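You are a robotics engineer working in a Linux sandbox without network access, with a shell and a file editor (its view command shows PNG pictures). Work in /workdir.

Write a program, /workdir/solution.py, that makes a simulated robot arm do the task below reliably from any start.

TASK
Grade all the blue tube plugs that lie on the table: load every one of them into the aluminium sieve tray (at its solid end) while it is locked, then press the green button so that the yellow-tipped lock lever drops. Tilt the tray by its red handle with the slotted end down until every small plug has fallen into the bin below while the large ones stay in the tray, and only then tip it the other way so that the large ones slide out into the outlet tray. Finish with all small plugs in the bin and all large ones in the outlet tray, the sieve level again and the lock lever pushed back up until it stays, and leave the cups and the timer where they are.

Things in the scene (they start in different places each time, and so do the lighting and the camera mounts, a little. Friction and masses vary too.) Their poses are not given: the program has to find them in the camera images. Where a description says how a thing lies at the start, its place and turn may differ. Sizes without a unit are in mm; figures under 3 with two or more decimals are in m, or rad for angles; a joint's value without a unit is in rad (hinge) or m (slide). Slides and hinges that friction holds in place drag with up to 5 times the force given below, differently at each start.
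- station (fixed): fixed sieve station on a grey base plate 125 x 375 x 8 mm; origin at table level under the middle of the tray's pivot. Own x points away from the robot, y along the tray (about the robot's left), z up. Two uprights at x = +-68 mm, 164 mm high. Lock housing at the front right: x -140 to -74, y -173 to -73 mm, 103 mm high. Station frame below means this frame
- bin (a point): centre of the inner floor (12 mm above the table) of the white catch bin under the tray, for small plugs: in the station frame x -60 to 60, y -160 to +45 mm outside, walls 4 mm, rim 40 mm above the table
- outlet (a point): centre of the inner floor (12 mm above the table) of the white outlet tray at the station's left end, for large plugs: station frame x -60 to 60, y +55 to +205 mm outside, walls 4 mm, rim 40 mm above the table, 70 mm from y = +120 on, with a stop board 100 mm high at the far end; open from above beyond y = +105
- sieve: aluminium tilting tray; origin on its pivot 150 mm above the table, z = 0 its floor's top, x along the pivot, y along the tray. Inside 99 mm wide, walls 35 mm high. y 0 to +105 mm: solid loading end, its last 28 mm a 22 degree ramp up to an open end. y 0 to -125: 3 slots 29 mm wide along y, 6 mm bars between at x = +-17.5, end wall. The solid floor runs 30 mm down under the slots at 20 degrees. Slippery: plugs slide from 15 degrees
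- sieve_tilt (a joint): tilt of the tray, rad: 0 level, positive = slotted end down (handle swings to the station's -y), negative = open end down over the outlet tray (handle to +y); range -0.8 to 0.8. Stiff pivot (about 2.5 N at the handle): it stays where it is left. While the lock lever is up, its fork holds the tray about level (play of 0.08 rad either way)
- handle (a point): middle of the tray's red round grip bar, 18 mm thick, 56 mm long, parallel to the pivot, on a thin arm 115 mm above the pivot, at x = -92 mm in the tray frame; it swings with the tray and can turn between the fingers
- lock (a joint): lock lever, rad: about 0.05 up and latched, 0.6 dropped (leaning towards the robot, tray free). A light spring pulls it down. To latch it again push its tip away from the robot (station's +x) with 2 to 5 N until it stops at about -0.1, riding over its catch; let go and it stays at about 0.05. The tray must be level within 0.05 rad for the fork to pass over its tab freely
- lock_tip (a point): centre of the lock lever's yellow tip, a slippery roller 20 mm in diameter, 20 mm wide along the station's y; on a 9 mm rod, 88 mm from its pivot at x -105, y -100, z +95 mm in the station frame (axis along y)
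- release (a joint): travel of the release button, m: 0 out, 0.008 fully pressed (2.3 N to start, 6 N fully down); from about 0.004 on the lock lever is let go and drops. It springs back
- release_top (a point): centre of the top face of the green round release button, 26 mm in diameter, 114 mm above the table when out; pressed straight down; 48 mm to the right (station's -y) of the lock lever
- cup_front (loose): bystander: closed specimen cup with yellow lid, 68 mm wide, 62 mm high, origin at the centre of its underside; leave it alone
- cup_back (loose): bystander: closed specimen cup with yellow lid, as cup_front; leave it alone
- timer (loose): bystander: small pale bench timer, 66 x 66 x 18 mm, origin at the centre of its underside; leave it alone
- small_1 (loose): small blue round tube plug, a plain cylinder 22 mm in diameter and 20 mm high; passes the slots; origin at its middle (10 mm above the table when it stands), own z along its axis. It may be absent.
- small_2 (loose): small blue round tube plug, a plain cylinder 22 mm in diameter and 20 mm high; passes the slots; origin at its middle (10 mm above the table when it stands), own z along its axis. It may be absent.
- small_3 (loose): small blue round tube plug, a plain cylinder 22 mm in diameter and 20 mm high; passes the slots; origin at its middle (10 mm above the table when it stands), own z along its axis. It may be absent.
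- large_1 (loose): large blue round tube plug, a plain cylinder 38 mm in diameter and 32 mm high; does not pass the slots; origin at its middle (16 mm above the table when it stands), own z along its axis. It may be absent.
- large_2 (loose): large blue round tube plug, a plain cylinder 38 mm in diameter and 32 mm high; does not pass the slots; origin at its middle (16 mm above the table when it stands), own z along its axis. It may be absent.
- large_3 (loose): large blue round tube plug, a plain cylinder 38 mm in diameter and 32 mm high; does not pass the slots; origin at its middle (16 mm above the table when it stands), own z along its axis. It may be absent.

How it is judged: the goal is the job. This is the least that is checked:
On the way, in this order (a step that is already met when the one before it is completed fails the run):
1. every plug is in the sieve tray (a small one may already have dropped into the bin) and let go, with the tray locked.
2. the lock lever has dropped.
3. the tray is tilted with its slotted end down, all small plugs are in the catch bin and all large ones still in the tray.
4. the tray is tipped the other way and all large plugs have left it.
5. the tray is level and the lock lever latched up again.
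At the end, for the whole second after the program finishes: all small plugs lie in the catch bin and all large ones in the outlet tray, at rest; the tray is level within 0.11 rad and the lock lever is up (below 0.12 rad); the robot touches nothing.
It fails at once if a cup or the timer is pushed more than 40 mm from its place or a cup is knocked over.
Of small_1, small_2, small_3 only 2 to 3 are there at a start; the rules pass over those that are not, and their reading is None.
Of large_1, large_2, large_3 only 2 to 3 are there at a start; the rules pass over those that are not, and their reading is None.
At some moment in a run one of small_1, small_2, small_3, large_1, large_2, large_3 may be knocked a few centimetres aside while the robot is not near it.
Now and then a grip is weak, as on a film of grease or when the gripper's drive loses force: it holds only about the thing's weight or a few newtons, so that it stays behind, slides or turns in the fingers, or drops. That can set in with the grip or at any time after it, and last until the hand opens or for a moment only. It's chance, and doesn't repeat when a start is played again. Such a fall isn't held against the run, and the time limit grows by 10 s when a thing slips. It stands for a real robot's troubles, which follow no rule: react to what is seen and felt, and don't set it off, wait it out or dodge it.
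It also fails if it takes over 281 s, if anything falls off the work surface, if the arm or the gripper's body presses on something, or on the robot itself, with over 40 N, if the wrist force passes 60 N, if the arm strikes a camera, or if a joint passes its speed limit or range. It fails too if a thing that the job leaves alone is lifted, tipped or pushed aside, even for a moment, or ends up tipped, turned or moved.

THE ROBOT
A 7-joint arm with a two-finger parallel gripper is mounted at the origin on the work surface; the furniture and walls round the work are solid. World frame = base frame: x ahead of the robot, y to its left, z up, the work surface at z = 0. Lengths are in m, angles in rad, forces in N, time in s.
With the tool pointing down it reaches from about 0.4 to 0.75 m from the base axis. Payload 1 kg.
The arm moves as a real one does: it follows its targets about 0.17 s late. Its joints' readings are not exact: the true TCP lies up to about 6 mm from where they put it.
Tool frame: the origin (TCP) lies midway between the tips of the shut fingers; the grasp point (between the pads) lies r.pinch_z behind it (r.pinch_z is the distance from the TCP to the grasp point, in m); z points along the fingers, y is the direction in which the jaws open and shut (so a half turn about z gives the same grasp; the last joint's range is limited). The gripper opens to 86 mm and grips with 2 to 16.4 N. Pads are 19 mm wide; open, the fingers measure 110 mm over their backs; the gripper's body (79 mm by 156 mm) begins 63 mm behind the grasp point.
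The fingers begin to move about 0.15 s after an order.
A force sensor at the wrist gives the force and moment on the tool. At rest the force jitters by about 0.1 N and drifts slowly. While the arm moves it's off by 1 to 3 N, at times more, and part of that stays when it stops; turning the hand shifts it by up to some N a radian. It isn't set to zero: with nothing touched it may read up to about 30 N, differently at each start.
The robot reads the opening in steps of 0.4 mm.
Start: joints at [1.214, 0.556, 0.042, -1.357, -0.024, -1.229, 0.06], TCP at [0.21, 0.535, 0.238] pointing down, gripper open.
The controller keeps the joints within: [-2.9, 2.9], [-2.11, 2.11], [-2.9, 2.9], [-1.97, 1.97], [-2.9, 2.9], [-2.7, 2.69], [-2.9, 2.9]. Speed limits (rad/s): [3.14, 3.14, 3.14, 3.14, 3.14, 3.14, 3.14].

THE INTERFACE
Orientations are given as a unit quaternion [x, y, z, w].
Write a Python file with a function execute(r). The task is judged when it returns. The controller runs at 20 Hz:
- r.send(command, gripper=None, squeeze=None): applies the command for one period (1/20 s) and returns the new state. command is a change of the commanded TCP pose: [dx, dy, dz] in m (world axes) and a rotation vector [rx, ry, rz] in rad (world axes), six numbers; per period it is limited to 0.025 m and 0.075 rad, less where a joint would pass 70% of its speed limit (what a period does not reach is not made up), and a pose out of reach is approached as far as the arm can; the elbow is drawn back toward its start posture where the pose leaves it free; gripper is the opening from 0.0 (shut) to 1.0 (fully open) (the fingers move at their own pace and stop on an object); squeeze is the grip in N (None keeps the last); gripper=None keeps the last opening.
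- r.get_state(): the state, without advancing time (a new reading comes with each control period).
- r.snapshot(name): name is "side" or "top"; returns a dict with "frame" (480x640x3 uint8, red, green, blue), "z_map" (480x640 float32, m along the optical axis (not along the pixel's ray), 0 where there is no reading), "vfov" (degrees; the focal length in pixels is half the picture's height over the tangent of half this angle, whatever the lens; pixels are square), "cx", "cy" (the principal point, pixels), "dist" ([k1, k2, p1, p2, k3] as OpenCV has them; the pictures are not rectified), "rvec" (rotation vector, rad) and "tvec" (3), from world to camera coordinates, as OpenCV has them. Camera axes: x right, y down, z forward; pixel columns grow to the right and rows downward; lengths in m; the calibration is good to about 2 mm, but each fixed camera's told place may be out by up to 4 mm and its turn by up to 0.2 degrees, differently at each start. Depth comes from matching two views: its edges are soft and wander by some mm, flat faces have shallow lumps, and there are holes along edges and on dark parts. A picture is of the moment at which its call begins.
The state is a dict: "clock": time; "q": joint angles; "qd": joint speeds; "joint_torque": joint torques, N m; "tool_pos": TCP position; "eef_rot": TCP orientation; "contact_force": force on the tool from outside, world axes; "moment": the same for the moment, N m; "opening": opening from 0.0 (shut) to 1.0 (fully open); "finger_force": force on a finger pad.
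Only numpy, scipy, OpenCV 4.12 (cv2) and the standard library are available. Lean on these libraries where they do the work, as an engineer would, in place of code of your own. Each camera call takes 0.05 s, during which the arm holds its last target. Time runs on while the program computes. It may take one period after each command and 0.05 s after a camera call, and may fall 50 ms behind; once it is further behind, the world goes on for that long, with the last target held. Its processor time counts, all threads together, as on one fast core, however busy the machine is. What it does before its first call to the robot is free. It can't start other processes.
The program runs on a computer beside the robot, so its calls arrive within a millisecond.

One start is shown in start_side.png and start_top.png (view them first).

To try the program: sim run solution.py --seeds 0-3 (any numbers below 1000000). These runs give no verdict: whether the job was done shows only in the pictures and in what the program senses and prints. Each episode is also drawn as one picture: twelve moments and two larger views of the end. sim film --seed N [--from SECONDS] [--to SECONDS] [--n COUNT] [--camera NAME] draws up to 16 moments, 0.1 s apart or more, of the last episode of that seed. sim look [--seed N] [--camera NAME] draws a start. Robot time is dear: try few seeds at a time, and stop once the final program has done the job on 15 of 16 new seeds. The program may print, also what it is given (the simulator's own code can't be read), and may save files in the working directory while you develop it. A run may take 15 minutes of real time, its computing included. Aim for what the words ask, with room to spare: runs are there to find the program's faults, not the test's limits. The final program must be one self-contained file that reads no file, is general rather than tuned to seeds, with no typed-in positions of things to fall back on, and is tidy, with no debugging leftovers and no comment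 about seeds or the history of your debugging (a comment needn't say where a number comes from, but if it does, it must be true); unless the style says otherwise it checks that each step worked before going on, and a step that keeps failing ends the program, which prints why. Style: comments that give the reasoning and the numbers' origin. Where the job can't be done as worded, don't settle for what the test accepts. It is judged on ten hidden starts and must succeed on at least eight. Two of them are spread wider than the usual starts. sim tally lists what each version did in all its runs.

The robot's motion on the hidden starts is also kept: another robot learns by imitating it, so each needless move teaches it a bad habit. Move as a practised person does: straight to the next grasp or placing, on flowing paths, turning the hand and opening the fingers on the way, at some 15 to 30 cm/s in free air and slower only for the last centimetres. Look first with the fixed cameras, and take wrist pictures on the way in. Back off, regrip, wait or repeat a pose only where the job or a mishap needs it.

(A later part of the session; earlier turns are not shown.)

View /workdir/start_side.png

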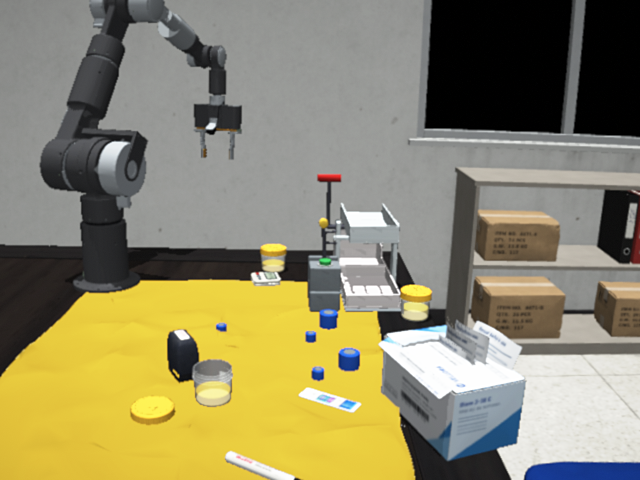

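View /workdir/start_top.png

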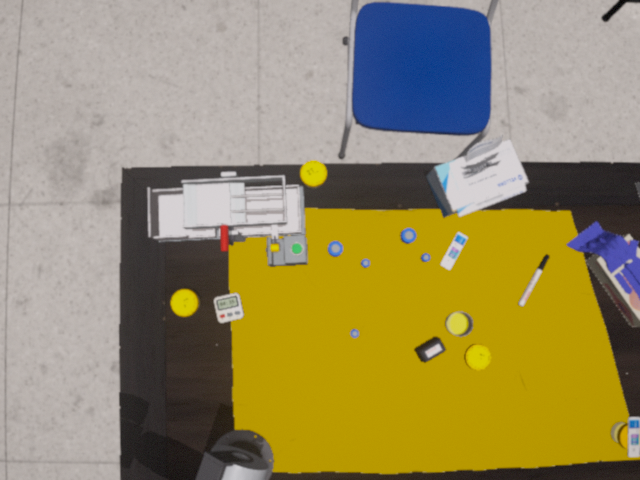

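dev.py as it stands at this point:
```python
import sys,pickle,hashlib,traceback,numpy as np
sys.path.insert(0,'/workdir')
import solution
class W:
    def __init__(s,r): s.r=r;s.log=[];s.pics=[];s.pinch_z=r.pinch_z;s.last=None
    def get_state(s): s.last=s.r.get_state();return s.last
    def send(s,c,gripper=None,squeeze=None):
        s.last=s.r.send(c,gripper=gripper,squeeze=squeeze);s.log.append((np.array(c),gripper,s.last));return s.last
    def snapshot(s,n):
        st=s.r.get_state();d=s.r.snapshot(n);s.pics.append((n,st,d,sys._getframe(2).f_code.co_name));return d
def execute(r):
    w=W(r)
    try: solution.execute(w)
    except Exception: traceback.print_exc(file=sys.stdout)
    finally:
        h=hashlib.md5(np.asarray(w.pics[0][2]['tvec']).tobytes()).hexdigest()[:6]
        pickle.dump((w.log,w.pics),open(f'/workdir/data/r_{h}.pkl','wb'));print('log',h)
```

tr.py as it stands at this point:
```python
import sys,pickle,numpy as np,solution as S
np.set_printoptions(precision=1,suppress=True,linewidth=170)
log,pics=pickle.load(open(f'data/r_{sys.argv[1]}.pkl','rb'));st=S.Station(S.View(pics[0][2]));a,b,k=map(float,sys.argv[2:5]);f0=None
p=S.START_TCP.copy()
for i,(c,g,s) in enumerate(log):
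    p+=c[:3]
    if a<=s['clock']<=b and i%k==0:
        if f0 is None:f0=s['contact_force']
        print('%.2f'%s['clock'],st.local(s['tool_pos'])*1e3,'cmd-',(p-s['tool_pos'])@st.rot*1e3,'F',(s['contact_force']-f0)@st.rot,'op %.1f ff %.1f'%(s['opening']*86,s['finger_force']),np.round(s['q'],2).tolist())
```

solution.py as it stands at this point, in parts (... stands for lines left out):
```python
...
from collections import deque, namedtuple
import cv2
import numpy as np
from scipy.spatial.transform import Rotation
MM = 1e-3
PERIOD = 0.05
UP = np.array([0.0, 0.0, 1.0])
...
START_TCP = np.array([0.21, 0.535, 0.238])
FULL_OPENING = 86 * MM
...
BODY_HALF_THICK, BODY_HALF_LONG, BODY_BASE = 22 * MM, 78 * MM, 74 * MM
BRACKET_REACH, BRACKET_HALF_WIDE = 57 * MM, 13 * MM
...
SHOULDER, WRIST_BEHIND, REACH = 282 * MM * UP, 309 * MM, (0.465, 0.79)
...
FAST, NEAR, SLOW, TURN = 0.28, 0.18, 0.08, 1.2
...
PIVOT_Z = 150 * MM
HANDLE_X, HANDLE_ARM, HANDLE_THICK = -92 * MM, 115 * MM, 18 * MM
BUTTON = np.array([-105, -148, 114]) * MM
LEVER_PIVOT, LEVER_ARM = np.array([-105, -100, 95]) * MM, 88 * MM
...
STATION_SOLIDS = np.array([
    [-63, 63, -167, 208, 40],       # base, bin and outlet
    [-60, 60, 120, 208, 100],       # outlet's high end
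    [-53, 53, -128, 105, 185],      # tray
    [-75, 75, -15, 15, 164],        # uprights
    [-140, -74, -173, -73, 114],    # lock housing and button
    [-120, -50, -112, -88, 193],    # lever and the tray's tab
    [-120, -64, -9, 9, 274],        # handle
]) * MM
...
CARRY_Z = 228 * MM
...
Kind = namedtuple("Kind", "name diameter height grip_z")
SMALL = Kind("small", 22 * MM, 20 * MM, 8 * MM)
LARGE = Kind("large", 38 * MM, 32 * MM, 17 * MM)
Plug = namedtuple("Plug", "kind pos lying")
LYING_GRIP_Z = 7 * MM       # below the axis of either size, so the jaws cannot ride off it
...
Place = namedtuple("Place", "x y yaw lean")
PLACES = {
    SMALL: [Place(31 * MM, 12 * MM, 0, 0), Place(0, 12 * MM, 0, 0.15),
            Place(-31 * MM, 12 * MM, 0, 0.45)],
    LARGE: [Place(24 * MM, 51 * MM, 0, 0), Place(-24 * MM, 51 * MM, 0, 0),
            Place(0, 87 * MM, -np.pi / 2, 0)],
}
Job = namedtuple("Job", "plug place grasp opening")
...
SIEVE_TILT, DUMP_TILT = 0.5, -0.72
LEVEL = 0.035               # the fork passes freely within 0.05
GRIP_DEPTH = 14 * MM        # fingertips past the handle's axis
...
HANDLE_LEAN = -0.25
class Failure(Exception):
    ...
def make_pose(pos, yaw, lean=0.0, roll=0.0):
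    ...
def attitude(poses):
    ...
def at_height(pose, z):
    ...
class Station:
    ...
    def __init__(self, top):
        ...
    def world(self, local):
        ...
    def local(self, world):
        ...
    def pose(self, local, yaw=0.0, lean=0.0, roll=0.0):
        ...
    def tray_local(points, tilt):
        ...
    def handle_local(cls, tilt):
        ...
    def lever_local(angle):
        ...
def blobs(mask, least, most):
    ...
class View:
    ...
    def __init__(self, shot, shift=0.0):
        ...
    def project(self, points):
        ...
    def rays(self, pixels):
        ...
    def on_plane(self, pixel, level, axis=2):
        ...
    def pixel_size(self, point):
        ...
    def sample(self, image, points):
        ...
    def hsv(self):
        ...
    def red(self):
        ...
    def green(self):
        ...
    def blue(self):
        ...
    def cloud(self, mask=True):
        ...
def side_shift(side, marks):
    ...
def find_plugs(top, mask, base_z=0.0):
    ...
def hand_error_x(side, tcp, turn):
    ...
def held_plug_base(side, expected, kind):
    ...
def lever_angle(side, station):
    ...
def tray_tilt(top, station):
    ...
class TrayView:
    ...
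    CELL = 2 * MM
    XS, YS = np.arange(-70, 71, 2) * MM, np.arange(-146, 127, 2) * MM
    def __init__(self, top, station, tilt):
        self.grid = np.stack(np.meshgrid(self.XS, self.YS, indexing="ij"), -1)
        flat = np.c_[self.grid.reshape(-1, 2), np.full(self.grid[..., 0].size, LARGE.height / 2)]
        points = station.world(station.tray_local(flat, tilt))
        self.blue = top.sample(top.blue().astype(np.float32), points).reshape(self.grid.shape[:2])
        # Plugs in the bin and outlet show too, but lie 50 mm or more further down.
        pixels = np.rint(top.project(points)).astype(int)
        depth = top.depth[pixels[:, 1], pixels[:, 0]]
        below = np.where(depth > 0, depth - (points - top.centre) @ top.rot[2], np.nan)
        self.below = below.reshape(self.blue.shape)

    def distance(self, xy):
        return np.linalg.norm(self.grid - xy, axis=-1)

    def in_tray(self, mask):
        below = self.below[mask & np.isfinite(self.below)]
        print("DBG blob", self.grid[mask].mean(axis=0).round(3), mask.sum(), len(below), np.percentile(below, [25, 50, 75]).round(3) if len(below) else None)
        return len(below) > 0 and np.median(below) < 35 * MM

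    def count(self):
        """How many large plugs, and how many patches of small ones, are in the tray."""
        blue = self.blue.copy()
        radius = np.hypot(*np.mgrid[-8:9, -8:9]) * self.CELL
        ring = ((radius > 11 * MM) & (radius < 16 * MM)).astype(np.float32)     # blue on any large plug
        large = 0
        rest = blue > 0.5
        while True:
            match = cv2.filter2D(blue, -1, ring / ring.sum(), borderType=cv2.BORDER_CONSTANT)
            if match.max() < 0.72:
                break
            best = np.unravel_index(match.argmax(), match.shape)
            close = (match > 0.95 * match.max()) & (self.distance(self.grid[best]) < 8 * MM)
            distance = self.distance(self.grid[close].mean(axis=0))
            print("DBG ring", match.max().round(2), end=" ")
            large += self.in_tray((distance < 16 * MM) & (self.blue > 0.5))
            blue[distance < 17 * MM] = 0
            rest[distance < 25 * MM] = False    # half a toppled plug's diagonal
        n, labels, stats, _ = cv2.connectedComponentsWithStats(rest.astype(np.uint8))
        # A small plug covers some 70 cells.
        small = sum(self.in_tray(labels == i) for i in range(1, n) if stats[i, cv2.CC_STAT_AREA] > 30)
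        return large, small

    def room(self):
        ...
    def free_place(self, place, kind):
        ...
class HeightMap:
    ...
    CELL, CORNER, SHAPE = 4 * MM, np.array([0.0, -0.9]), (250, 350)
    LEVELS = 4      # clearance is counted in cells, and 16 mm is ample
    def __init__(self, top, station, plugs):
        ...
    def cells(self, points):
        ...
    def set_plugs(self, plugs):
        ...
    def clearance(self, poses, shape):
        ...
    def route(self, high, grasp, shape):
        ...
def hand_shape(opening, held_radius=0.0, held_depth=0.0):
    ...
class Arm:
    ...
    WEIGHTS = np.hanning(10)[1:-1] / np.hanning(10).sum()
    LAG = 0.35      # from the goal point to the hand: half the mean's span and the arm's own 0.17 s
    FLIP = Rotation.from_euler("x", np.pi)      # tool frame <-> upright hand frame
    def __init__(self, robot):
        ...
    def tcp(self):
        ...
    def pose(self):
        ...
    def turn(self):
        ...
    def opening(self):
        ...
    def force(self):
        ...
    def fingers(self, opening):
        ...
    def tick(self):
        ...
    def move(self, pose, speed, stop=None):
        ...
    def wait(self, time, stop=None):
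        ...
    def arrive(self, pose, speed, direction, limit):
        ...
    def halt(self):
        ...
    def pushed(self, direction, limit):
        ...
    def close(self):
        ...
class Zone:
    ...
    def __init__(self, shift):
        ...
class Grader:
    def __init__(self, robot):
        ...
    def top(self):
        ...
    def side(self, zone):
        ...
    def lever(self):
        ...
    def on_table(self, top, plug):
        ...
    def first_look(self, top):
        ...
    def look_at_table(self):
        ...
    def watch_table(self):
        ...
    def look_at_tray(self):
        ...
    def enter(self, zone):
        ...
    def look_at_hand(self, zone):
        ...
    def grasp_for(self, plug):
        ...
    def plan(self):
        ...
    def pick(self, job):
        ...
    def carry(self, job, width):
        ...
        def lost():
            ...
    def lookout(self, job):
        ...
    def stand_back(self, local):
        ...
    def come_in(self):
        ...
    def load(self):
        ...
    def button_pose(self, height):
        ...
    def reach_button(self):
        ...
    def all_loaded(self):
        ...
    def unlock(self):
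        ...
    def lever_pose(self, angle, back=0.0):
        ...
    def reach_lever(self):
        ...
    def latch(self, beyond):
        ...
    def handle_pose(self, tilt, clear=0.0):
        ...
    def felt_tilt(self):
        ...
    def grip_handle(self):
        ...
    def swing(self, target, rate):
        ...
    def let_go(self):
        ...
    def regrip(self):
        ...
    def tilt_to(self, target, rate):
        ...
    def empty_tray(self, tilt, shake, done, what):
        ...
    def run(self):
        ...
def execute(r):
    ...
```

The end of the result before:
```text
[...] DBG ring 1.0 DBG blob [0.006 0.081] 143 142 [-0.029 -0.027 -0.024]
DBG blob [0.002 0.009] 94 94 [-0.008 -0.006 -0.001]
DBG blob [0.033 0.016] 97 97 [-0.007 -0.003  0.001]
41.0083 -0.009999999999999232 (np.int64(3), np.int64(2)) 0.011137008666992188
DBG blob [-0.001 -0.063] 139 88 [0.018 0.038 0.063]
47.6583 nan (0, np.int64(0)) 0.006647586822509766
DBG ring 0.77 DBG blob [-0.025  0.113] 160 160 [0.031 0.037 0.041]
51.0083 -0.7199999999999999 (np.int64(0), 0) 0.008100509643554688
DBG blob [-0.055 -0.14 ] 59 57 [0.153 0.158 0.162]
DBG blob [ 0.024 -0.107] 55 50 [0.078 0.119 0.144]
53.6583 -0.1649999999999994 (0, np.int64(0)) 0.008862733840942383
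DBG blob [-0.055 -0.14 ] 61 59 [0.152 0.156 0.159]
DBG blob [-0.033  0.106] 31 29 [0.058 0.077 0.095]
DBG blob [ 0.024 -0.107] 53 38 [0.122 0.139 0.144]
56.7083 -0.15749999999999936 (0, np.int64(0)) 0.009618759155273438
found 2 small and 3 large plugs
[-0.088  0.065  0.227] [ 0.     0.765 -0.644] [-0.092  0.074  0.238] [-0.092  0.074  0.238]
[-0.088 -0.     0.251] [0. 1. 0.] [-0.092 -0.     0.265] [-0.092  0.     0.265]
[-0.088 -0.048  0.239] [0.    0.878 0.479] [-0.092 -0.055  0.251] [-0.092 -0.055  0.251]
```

```bash
cd /workdir; python3 - <<'E'
s=open('solution.py').read()
i=s.index("        # Plugs in the bin and outlet show too");j=s.index("    def distance(self, xy)")
s=s[:i]+'''        pixels = np.rint(top.project(points)).astype(int)
        depth = top.depth[pixels[:, 1], pixels[:, 0]]
        height = top.centre[2] + top.rays(pixels)[:, 2] * depth
        self.height = np.where(depth > 0, height, np.nan).reshape(self.blue.shape)

'''+s[j:]
i=s.index("    def in_tray(self");j=s.index("    def count(self)")
s=s[:i]+'''    def in_tray(self, mask):
        """Plugs in the bin and outlet show too, but reach only 50 mm; those in the tray reach 95 or more."""
        height = self.height[mask & np.isfinite(self.height)]
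        print("DBG blob", self.grid[mask].mean(axis=0).round(3), mask.sum(), len(height), np.percentile(height, [25, 50, 75]).round(3) if len(height) else None)
        return bool(len(height) and np.median(height) > 80 * MM)

'''+s[j:]
open('solution.py','w').write(s)
E
sim run dev.py --seeds 0-1
```

```text
seed 0: stopped at 31.81 s: the force at the wrist passed 60 N (31.81 s, 0.05 s of it while the program computed)
  peaks (forces smoothed over 0.04 s; joint_speed as a share of its limit): {'wrist_N': 62.05, 'joint_speed': 0.45}
  printed:
    found 2 small and 3 large plugs
    DBG err table 8.2 [8.2 0.  0. ]
    DBG grip 5.5 small False 21.7 [  30. -395.    8.] [-0.12  0.    0.  ] 0.07
    DBG err tray 1.8 [1.8 0.  0. ]
    DBG hang True [ 4.1  0.  -6.3] True
    DBG err table 3.3 [5.8 0.  0. ]
    DBG grip 12.1 small False 21.7 [ -73. -233.    8.] [-0.64  0.09  0.12] 0.13
    DBG set miss [2.5 2.5 4.6] [ 31.6  14.5 160. ]
    DBG err tray 1.0 [1.4 2.8 0. ]
    DBG hang True [ 5.3  0.  -7.9] True
    DBG err table 3.8 [3.8 2.8 0. ]
    DBG drift [0.00302232 0.0007582  0.00447484 0.         0.         0.        ]
    DBG grip 19.1 large False 37.9 [ -68. -442.   17.] [-0.12  0.    0.  ] 0.07
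    DBG set miss [2.2 2.1 4.8] [  1.1  11.6 160. ]
    DBG err tray 1.2 [1.2 2.6 0. ]
    DBG hang True [  3.2   0.  -13.7] True
    DBG err table 4.2 [4.  2.6 0. ]
    DBG grip 26.6 large False 37.9 [-141. -504.   17.] [-0.12  0.    0.  ] 0.07
    DBG set miss [ 1.1  3.2 15.4] [ 21.1  50.6 166. ]
    DBG err tray 0.5 [1.1 2.8 0. ]
    DBG hang True [  1.7   0.  -13.9] True
    log 711be6
seed 1: stopped at 49.15 s: the program stopped with an error, or used up its computing time (49.15 s)
  peaks (forces smoothed over 0.04 s; joint_speed as a share of its limit): {'wrist_N': 38.74, 'joint_speed': 0.58}
  printed:
    Traceback (most recent call last):
      File "/workdir/dev.py", line 17, in execute
        pickle.dump((w.log,w.pics),open(f'/workdir/data/r_{h}.pkl','wb'));print('log',h)
        ~~~~~~~~~~~^^^^^^^^^^^^^^^^^^^^^^^^^^^^^^^^^^^^^^^^^^^^^^^^^^^^^^
    OSError: [Errno 27] File too large
    found 2 small and 2 large plugs
    DBG err table None [0. 0. 0.]
    DBG grip 5.2 small False 21.7 [-108. -422.    8.] [0.11 0.   0.  ] 0.07
    DBG err tray -5.0 [-5.  0.  0.]
    DBG hang True [-0.5  0.  -4.3] True
    DBG err table -1.0 [-1.  0.  0.]
    DBG grip 12.4 small False 21.7 [-146. -457.    8.] [ 0.11 -0.02  0.15] 0.07
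    DBG set miss [-2.6  8.4  4.7] [ 34.6  21.1 160. ]
    DBG err tray -4.8 [-4.9  8.7  0. ]
    DBG hang True [-2.6  0.  -7. ] True
    DBG err table -0.2 [-0.6  8.7  0. ]
    DBG grip 19.8 large False 37.9 [-228. -480.   17.] [0.11 0.   0.  ] 0.07
    DBG set miss [-2.8  8.1  4.8] [  2.3  11.5 160. ]
    DBG err tray -4.5 [-4.8  8.5  0. ]
    DBG hang True [ -0.9   0.  -16.9] True
    DBG err table -1.2 [-1.   8.5  0. ]
    DBG grip 27.5 large False 37.9 [-279. -438.   17.] [0.11 0.   0.  ] 0.07
    DBG err tray -5.2 [-4.9  8.5  0. ]
    DBG hang True [ -2.9   0.  -16.1] True
    DBG ring 1.0 DBG blob [0.027 0.068] 146 146 [0.161 0.164 0.167]
    DBG ring 1.0 DBG blob [-0.021  0.074] 146 146 [0.163 0.165 0.168]
    DBG ring 0.74 DBG blob [0.031 0.036] 157 157 [0.15  0.156 0.16 ]
    DBG blob [-0.031  0.049] 31 31 [0.147 0.15  0.155]
    DBG blob [0.005 0.091] 32 32 [0.134 0.142 0.148]
    DBG loaded 3 2 -0.25999999999999945
    DBG press 34.0 [ 0.0005  0.0058 -0.0046]
    DBG drift [1.97578357e-05 9.43527640e-04 6.65502227e-03 0.00000000e+00
     0.00000000e+00 0.00000000e+00]
    DBG handle 37.15 -0.0068914138177610385
    DBG swing 38.85 0.5 0.505 0.017
    DBG ring 1.0 DBG blob [ 0.035 -0.113] 164 164 [0.113 0.117 0.121]
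    DBG ring 1.0 DBG blob [-0.026 -0.112] 138 133 [0.12  0.125 0.13 ]
    DBG blob [-0.018 -0.087] 58 48 [0.075 0.087 0.102]
    DBG blob [ 0.016 -0.092] 100 96 [0.084 0.099 0.109]
    DBG counts (2, 2) 0.5526553572118241
    DBG ring 1.0 DBG blob [ 0.035 -0.113] 166 163 [0.116 0.12  0.125]
    DBG ring 0.98 DBG blob [-0.025 -0.111] 146 112 [0.114 0.121 0.125]
    DBG blob [-0.019 -0.086] 51 45 [0.105 0.11  0.117]
    DBG blob [ 0.016 -0.092] 94 92 [0.078 0.094 0.105]
    DBG counts (2, 2) 0.5527484354593029
    DBG ring 1.0 DBG blob [ 0.035 -0.113] 157 155 [0.117 0.12  0.123]
    DBG ring 0.89 DBG blob [-0.022 -0.11 ] 132 116 [0.122 0.126 0.131]
    DBG blob [-0.02  -0.085] 43 39 [0.097 0.107 0.112]
    DBG blob [ 0.016 -0.092] 94 87 [0.074 0.092 0.106]
    DBG counts (2, 2) 0.5402616941263845
    a small plug stays in the tray; rocking the tray
    DBG swing 40.95 0.1 0.111 -0.052
    DBG swing 41.85 0.5 0.494 0.073
    DBG ring 1.0 DBG blob [ 0.035 -0.113] 156 156 [0.116 0.12  0.123]
    DBG ring 0.99 DBG blob [-0.025 -0.111] 151 150 [0.122 0.125 0.132]
    DBG blob [-0.018 -0.087] 49 35 [0.09  0.098 0.107]
    DBG blob [ 0.016 -0.092] 95 93 [0.094 0.107 0.115]
    DBG counts (2, 2) 0.5378971532503655
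    DBG ring 1.0 DBG blob [ 0.035 -0.111] 160 160 [0.122 0.126 0.128]
    DBG ring 0.8 DBG blob [-0.021 -0.097] 169 160 [0.122 0.129 0.131]
    DBG blob [ 0.015 -0.093] 80 68 [0.066 0.084 0.098]
    DBG counts (2, 1) 0.514290508898552
    DBG ring 1.0 DBG blob [ 0.035 -0.111] 161 161 [0.121 0.124 0.127]
    DBG ring 0.81 DBG blob [-0.021 -0.098] 172 165 [0.116 0.127 0.131]
    DBG blob [ 0.016 -0.092] 76 69 [0.083 0.095 0.109]
    DBG counts (2, 1) 0.5145413638078803
    a small plug stays in the tray; rocking the tray
    DBG swing 43.95 0.1 0.109 -0.066
    DBG swing 44.85 0.5 0.505 0.06
    DBG ring 1.0 DBG blob [ 0.035 -0.113] 155 155 [0.117 0.12  0.124]
    DBG ring 1.0 DBG blob [-0.026 -0.113] 146 138 [0.122 0.125 0.131]
    DBG blob [-0.019 -0.087] 57 55 [0.108 0.115 0.12 ]
    DBG blob [ 0.017 -0.092] 94 87 [0.089 0.099 0.111]
    DBG counts (2, 2) 0.5436228805231496
    DBG ring 1.0 DBG blob [ 0.035 -0.113] 159 158 [0.117 0.121 0.125]
    DBG ring 0.88 DBG blob [-0.022 -0.11 ] 138 119 [0.121 0.125 0.128]
    DBG blob [-0.02  -0.086] 44 41 [0.11  0.115 0.118]
    DBG blob [ 0.016 -0.092] 92 82 [0.098 0.105 0.114]
    DBG counts (2, 2) 0.5415185530387956
    DBG ring 1.0 DBG blob [ 0.035 -0.113] 159 159 [0.119 0.122 0.126]
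    DBG ring 0.86 DBG blob [-0.023 -0.109] 144 129 [0.12  0.125 0.129]
    DBG blob [-0.019 -0.086] 42 40 [0.102 0.106 0.111]
    DBG blob [ 0.016 -0.092] 92 72 [0.09  0.1   0.111]
    DBG counts (2, 2) 0.5416372437526737
    a small plug stays in the tray; rocking the tray
    DBG swing 47.0 0.1 0.107 -0.083
    DBG swing 47.9 0.5 0.508 0.053
    DBG ring 1.0 DBG blob [ 0.035 -0.113] 157 155 [0.116 0.119 0.124]
    DBG ring 1.0 DBG blob [-0.026 -0.113] 143 127 [0.117 0.122 0.126]
    DBG blob [-0.019 -0.088] 65 61 [0.086 0.1   0.106]
    DBG blob [ 0.016 -0.092] 97 87 [0.081 0.097 0.106]
    DBG counts (2, 2) 0.5439908427146243
    DBG ring 1.0 DBG blob [ 0.035 -0.113] 160 160 [0.117 0.121 0.125]
    DBG ring 0.99 DBG blob [-0.025 -0.111] 148 134 [0.117 0.124 0.131]
    DBG blob [-0.018 -0.087] 53 39 [0.094 0.1   0.107]
    DBG blob [ 0.016 -0.092] 90 68 [0.094 0.103 0.11 ]
    DBG counts (2, 2) 0.5445438866356344
    DBG ring 1.0 DBG blob [ 0.035 -0.113] 160 160 [0.116 0.12  0.124]
    DBG ring 0.99 DBG blob [-0.025 -0.111] 148 127 [0.121 0.125 0.129]
    DBG blob [-0.019 -0.086] 47 44 [0.098 0.107 0.115]
    DBG blob [ 0.016 -0.092] 91 84 [0.083 0.098 0.108]
    DBG counts (2, 2) 0.5444751585909537
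    stopped: a small plug stays in the tray
seed 0 drawn, picture: /workdir/pics/film_12_0.png
seed 1 drawn, picture: /workdir/pics/film_12_1.png
2 run
```

```bash
cd /workdir; python3 tr.py 711be6 29.8 32 2; sim film --seed 0 --from 29.5 --to 31.8 --n 8; sim film --seed 1 --from 29 --to 41 --n 16
```

View /workdir/pics/film_12_1.png

View /workdir/pics/film_12_0.png

```text
29.80 [-27.7  48.8 198.1] cmd- [ -1.8  -2.  -20. ] F [0. 0. 0.] op 37.9 ff 14.0 [0.05, 0.62, 0.08, -1.37, -0.05, -1.15, 0.26]
29.90 [-29.1  49.  185.2] cmd- [ -0.3  -2.2 -14.8] F [ 0.4 -0.4 -1.2] op 37.9 ff 14.0 [0.06, 0.63, 0.08, -1.39, -0.05, -1.13, 0.26]
30.00 [-28.9  46.8 176.2] cmd- [ -0.5  -0.1 -11. ] F [ 0.2 -1.2 -0.7] op 37.9 ff 14.0 [0.06, 0.64, 0.07, -1.4, -0.05, -1.11, 0.26]
30.10 [-29.2  46.6 169.5] cmd- [-0.3  0.1 -6. ] F [-0.2 -1.5  0.6] op 37.9 ff 14.0 [0.06, 0.65, 0.07, -1.41, -0.05, -1.09, 0.26]
30.20 [-29.3  46.9 166. ] cmd- [-0.1 -0.1 -2.6] F [ 0.1 -1.1  0.1] op 37.9 ff 14.0 [0.06, 0.65, 0.07, -1.41, -0.05, -1.08, 0.26]
30.30 [-29.2  46.8 164.9] cmd- [-0.2 -0.1 -1.5] F [ 0.3 -1.1  0.2] op 37.9 ff 14.0 [0.06, 0.65, 0.07, -1.41, -0.05, -1.08, 0.26]
30.40 [-29.   47.  164.8] cmd- [-0.4 -0.2 -1.3] F [ 0.4 -1.   0.8] op 43.7 ff 0.0 [0.06, 0.65, 0.07, -1.41, -0.05, -1.08, 0.26]
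30.50 [-29.2  47.  164.5] cmd- [-0.2 -0.3  0.2] F [ 0.4 -1.   0.6] op 44.8 ff 0.0 [0.07, 0.65, 0.06, -1.41, -0.04, -1.08, 0.26]
30.60 [-29.3  47.  164.6] cmd- [ 0.1 -0.3  6.8] F [ 0.5 -1.2  0.9] op 44.8 ff 0.0 [0.07, 0.65, 0.06, -1.41, -0.04, -1.08, 0.26]
30.70 [-32.8  46.4 164.8] cmd- [ 4.   0.4 20.4] F [-0.8 -1.   0.2] op 44.8 ff 0.0 [0.07, 0.65, 0.06, -1.41, -0.04, -1.09, 0.26]
30.80 [-33.1  46.  172.6] cmd- [ 4.7  0.6 29.3] F [-0.5 -0.9 -0.6] op 44.8 ff 0.0 [0.07, 0.65, 0.06, -1.4, -0.04, -1.12, 0.26]
30.90 [-29.9  46.2 190.4] cmd- [ 0.  -4.6 25.2] F [ 0.5 -1.2  1.1] op 44.8 ff 0.0 [0.07, 0.63, 0.06, -1.37, -0.04, -1.15, 0.26]
31.00 [-30.9  44.9 204.5] cmd- [ -4.6 -18.6  17.8] F [ 0.1 -0.   1.1] op 56.3 ff 0.0 [0.06, 0.61, 0.06, -1.36, -0.04, -1.18, 0.25]
31.10 [-32.8  36.1 216.1] cmd- [-11.4 -33.1   7.4] F [-0.2 -0.9  1.3] op 64.6 ff 0.0 [0.05, 0.59, 0.06, -1.36, -0.04, -1.19, 0.23]
31.20 [-38.3  18.  223.3] cmd- [-15.4 -40.1   0.2] F [-0.4 -0.3  1.6] op 65.7 ff 0.0 [0.02, 0.57, 0.06, -1.38, -0.03, -1.19, 0.2]
31.30 [-46.8  -6.6 224.7] cmd- [-16.3 -40.6  -1.2] F [0.3 0.3 0. ] op 66.1 ff 0.0 [-0.01, 0.55, 0.04, -1.41, -0.02, -1.18, 0.15]
31.45 [-56.5 -36.8 225.7] cmd- [-16.1 -35.5  -2.2] F [ 4.6  7.2 -2.5] op 66.1 ff 4.7 [-0.06, 0.52, 0.03, -1.46, -0.0, -1.15, 0.1]
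31.55 [-59.6 -41.1 225.4] cmd- [-22.6 -56.7  -1.9] F [ 7.2 18.1 -1.3] op 66.8 ff 13.6 [-0.08, 0.51, 0.03, -1.48, 0.01, -1.13, 0.06]
31.65 [-60.5 -43.8 224.8] cmd- [-31.9 -80.2  -1.3] F [17.2 31.4 -8.8] op 73.3 ff 15.3 [-0.1, 0.49, 0.04, -1.5, 0.04, -1.11, 0.03]
31.75 [-60.3 -51.  223.6] cmd- [-42.3 -99.1  -1.7] F [ 27.9  50.6 -16.1] op 85.9 ff 26.0 [-0.13, 0.48, 0.04, -1.52, 0.07, -1.08, -0.01]
picture: /workdir/pics/part_0_0.png
picture: /workdir/pics/part_1_1.png
```

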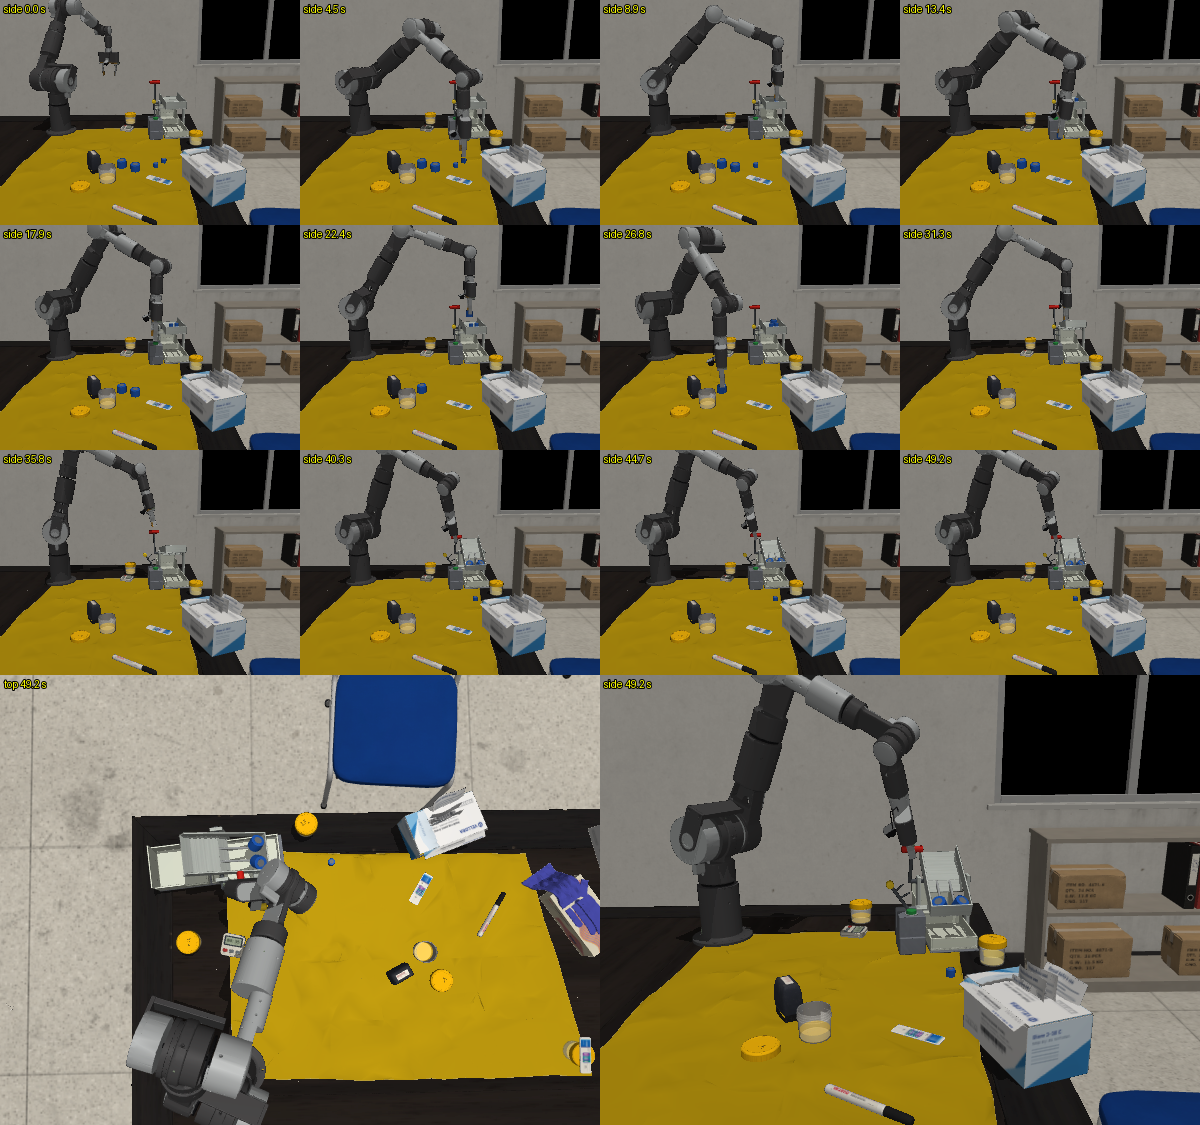

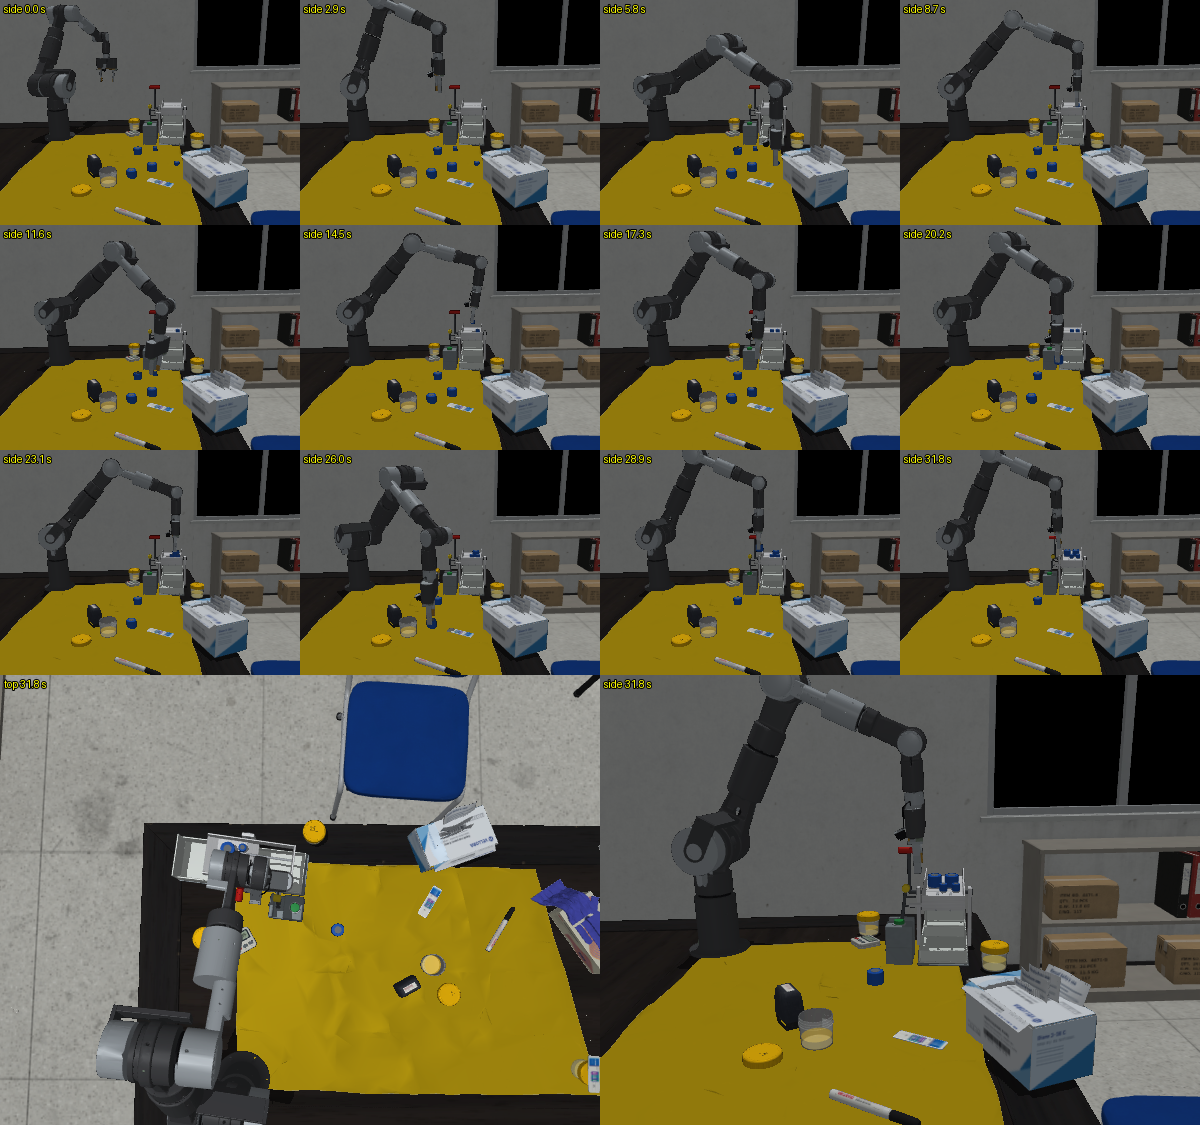

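```bash
cd /workdir; sim film --seed 1 --from 37.6 --to 39.1 --n 16; sim film --seed 1 --from 38.0 --to 39.1 --n 4 --camera top; python3 - <<'E'
import cv2,glob,os
for f in sorted(glob.glob('/workdir/pics/part_*'),key=os.path.getmtime): print(f,cv2.imread(f).shape)
E
```

```text
picture: /workdir/pics/part_2_1.png
picture: /workdir/pics/part_3_1.png
/workdir/pics/part_0_0.png (900, 1200, 3)
/workdir/pics/part_1_1.png (900, 1200, 3)
/workdir/pics/part_2_1.png (900, 1200, 3)
/workdir/pics/part_3_1.png (900, 1200, 3)
```

View /workdir/pics/part_2_1.png

View /workdir/pics/part_3_1.png

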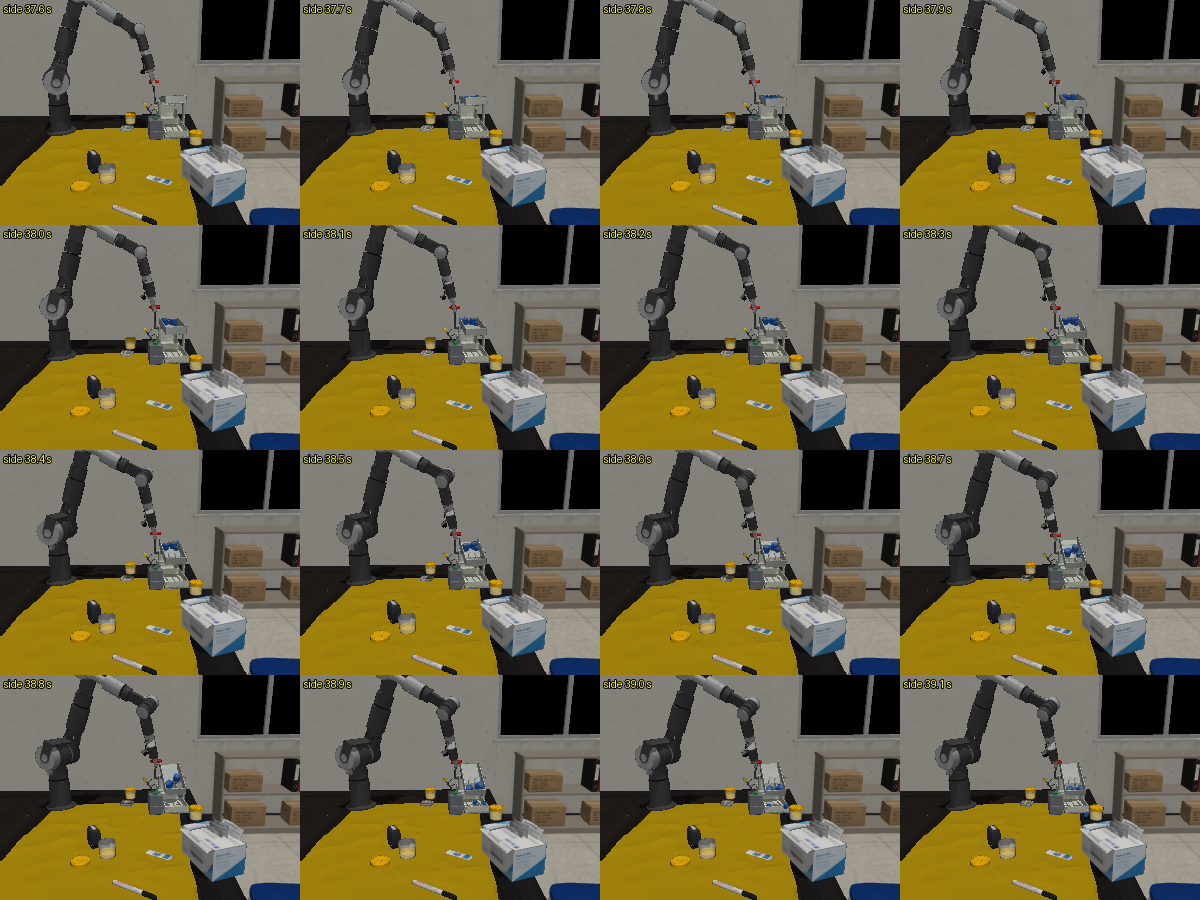

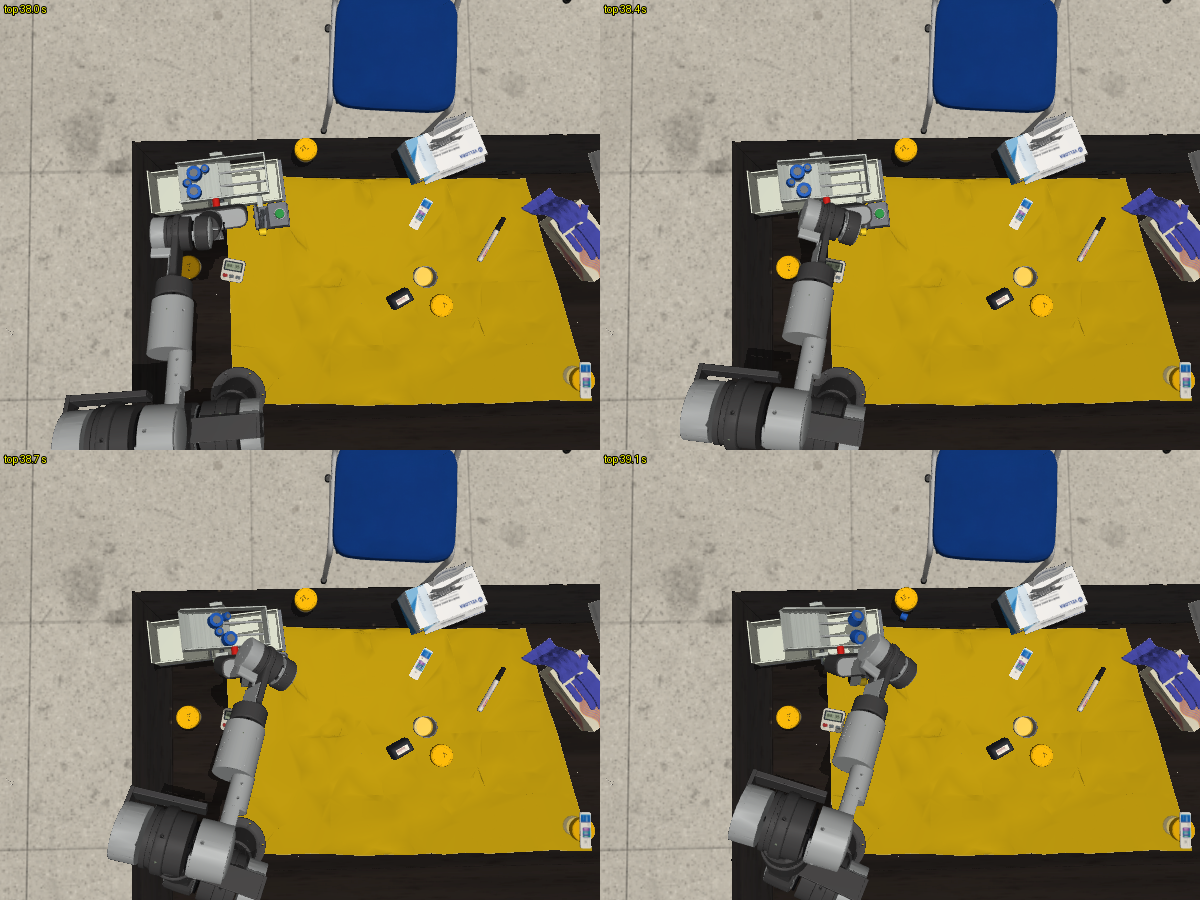

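```bash
cd /workdir; sim film --seed 1 --from 48.9 --to 49 --n 1 --camera top; sim film --seed 1 --from 48.9 --to 49 --n 1;  python3 - <<'E'
import cv2,glob,os,numpy as np
f=sorted(glob.glob('/workdir/pics/part_*'),key=os.path.getmtime)[-2:];a,b=[cv2.imread(x) for x in f];print(a.shape)
h,w=a.shape[:2]
A=a[int(h*.33):int(h*.53),int(w*.3):int(w*.55)];B=b[int(h*.45):int(h*.7),int(w*.5):int(w*.72)]
cv2.imwrite('/workdir/pics/z.png',np.hstack([cv2.resize(A,(900,540),interpolation=2),cv2.resize(B,(634,540),interpolation=2)]))
E
```

View /workdir/pics/z.png

```text
picture: /workdir/pics/part_4_1.png
picture: /workdir/pics/part_5_1.png
(450, 1200, 3)
```

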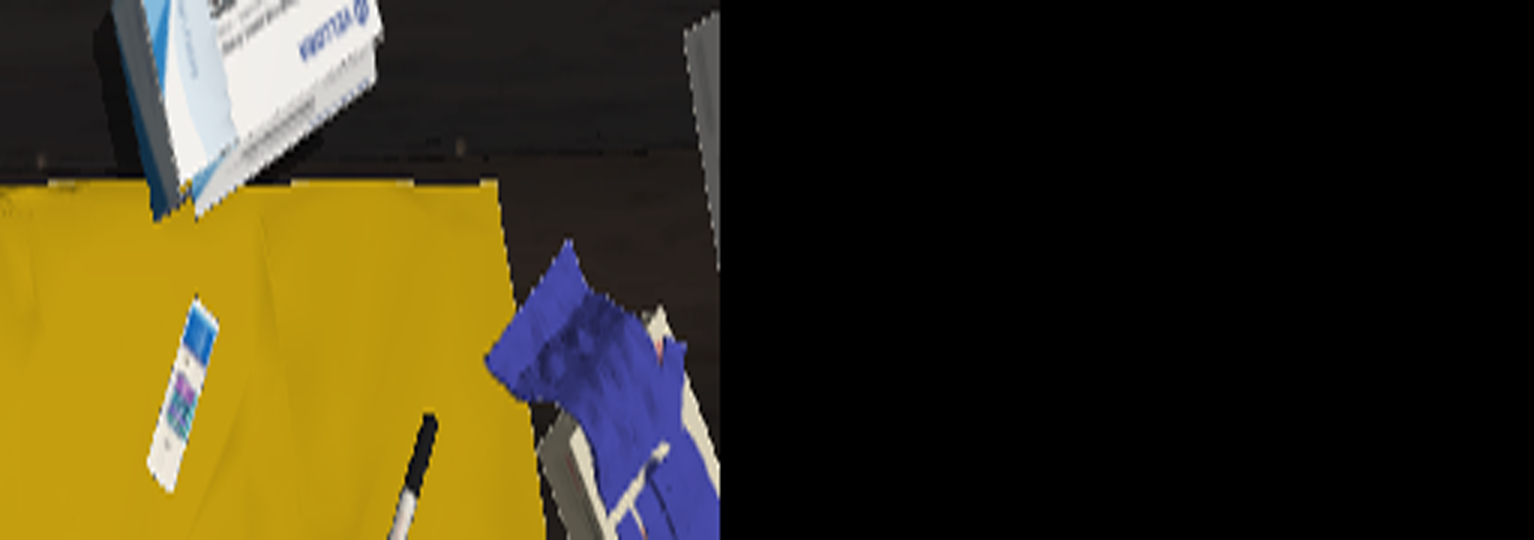

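```bash
cd /workdir; python3 - <<'E'
import cv2,numpy as np
a=cv2.imread('pics/film_12_1.png')
cv2.imwrite('pics/z.png',np.hstack([cv2.resize(a[815:905,190:320],None,fx=7,fy=7,interpolation=2),cv2.resize(a[865:955,885:995],None,fx=7,fy=7,interpolation=2)]))
E
```

View /workdir/pics/z.png

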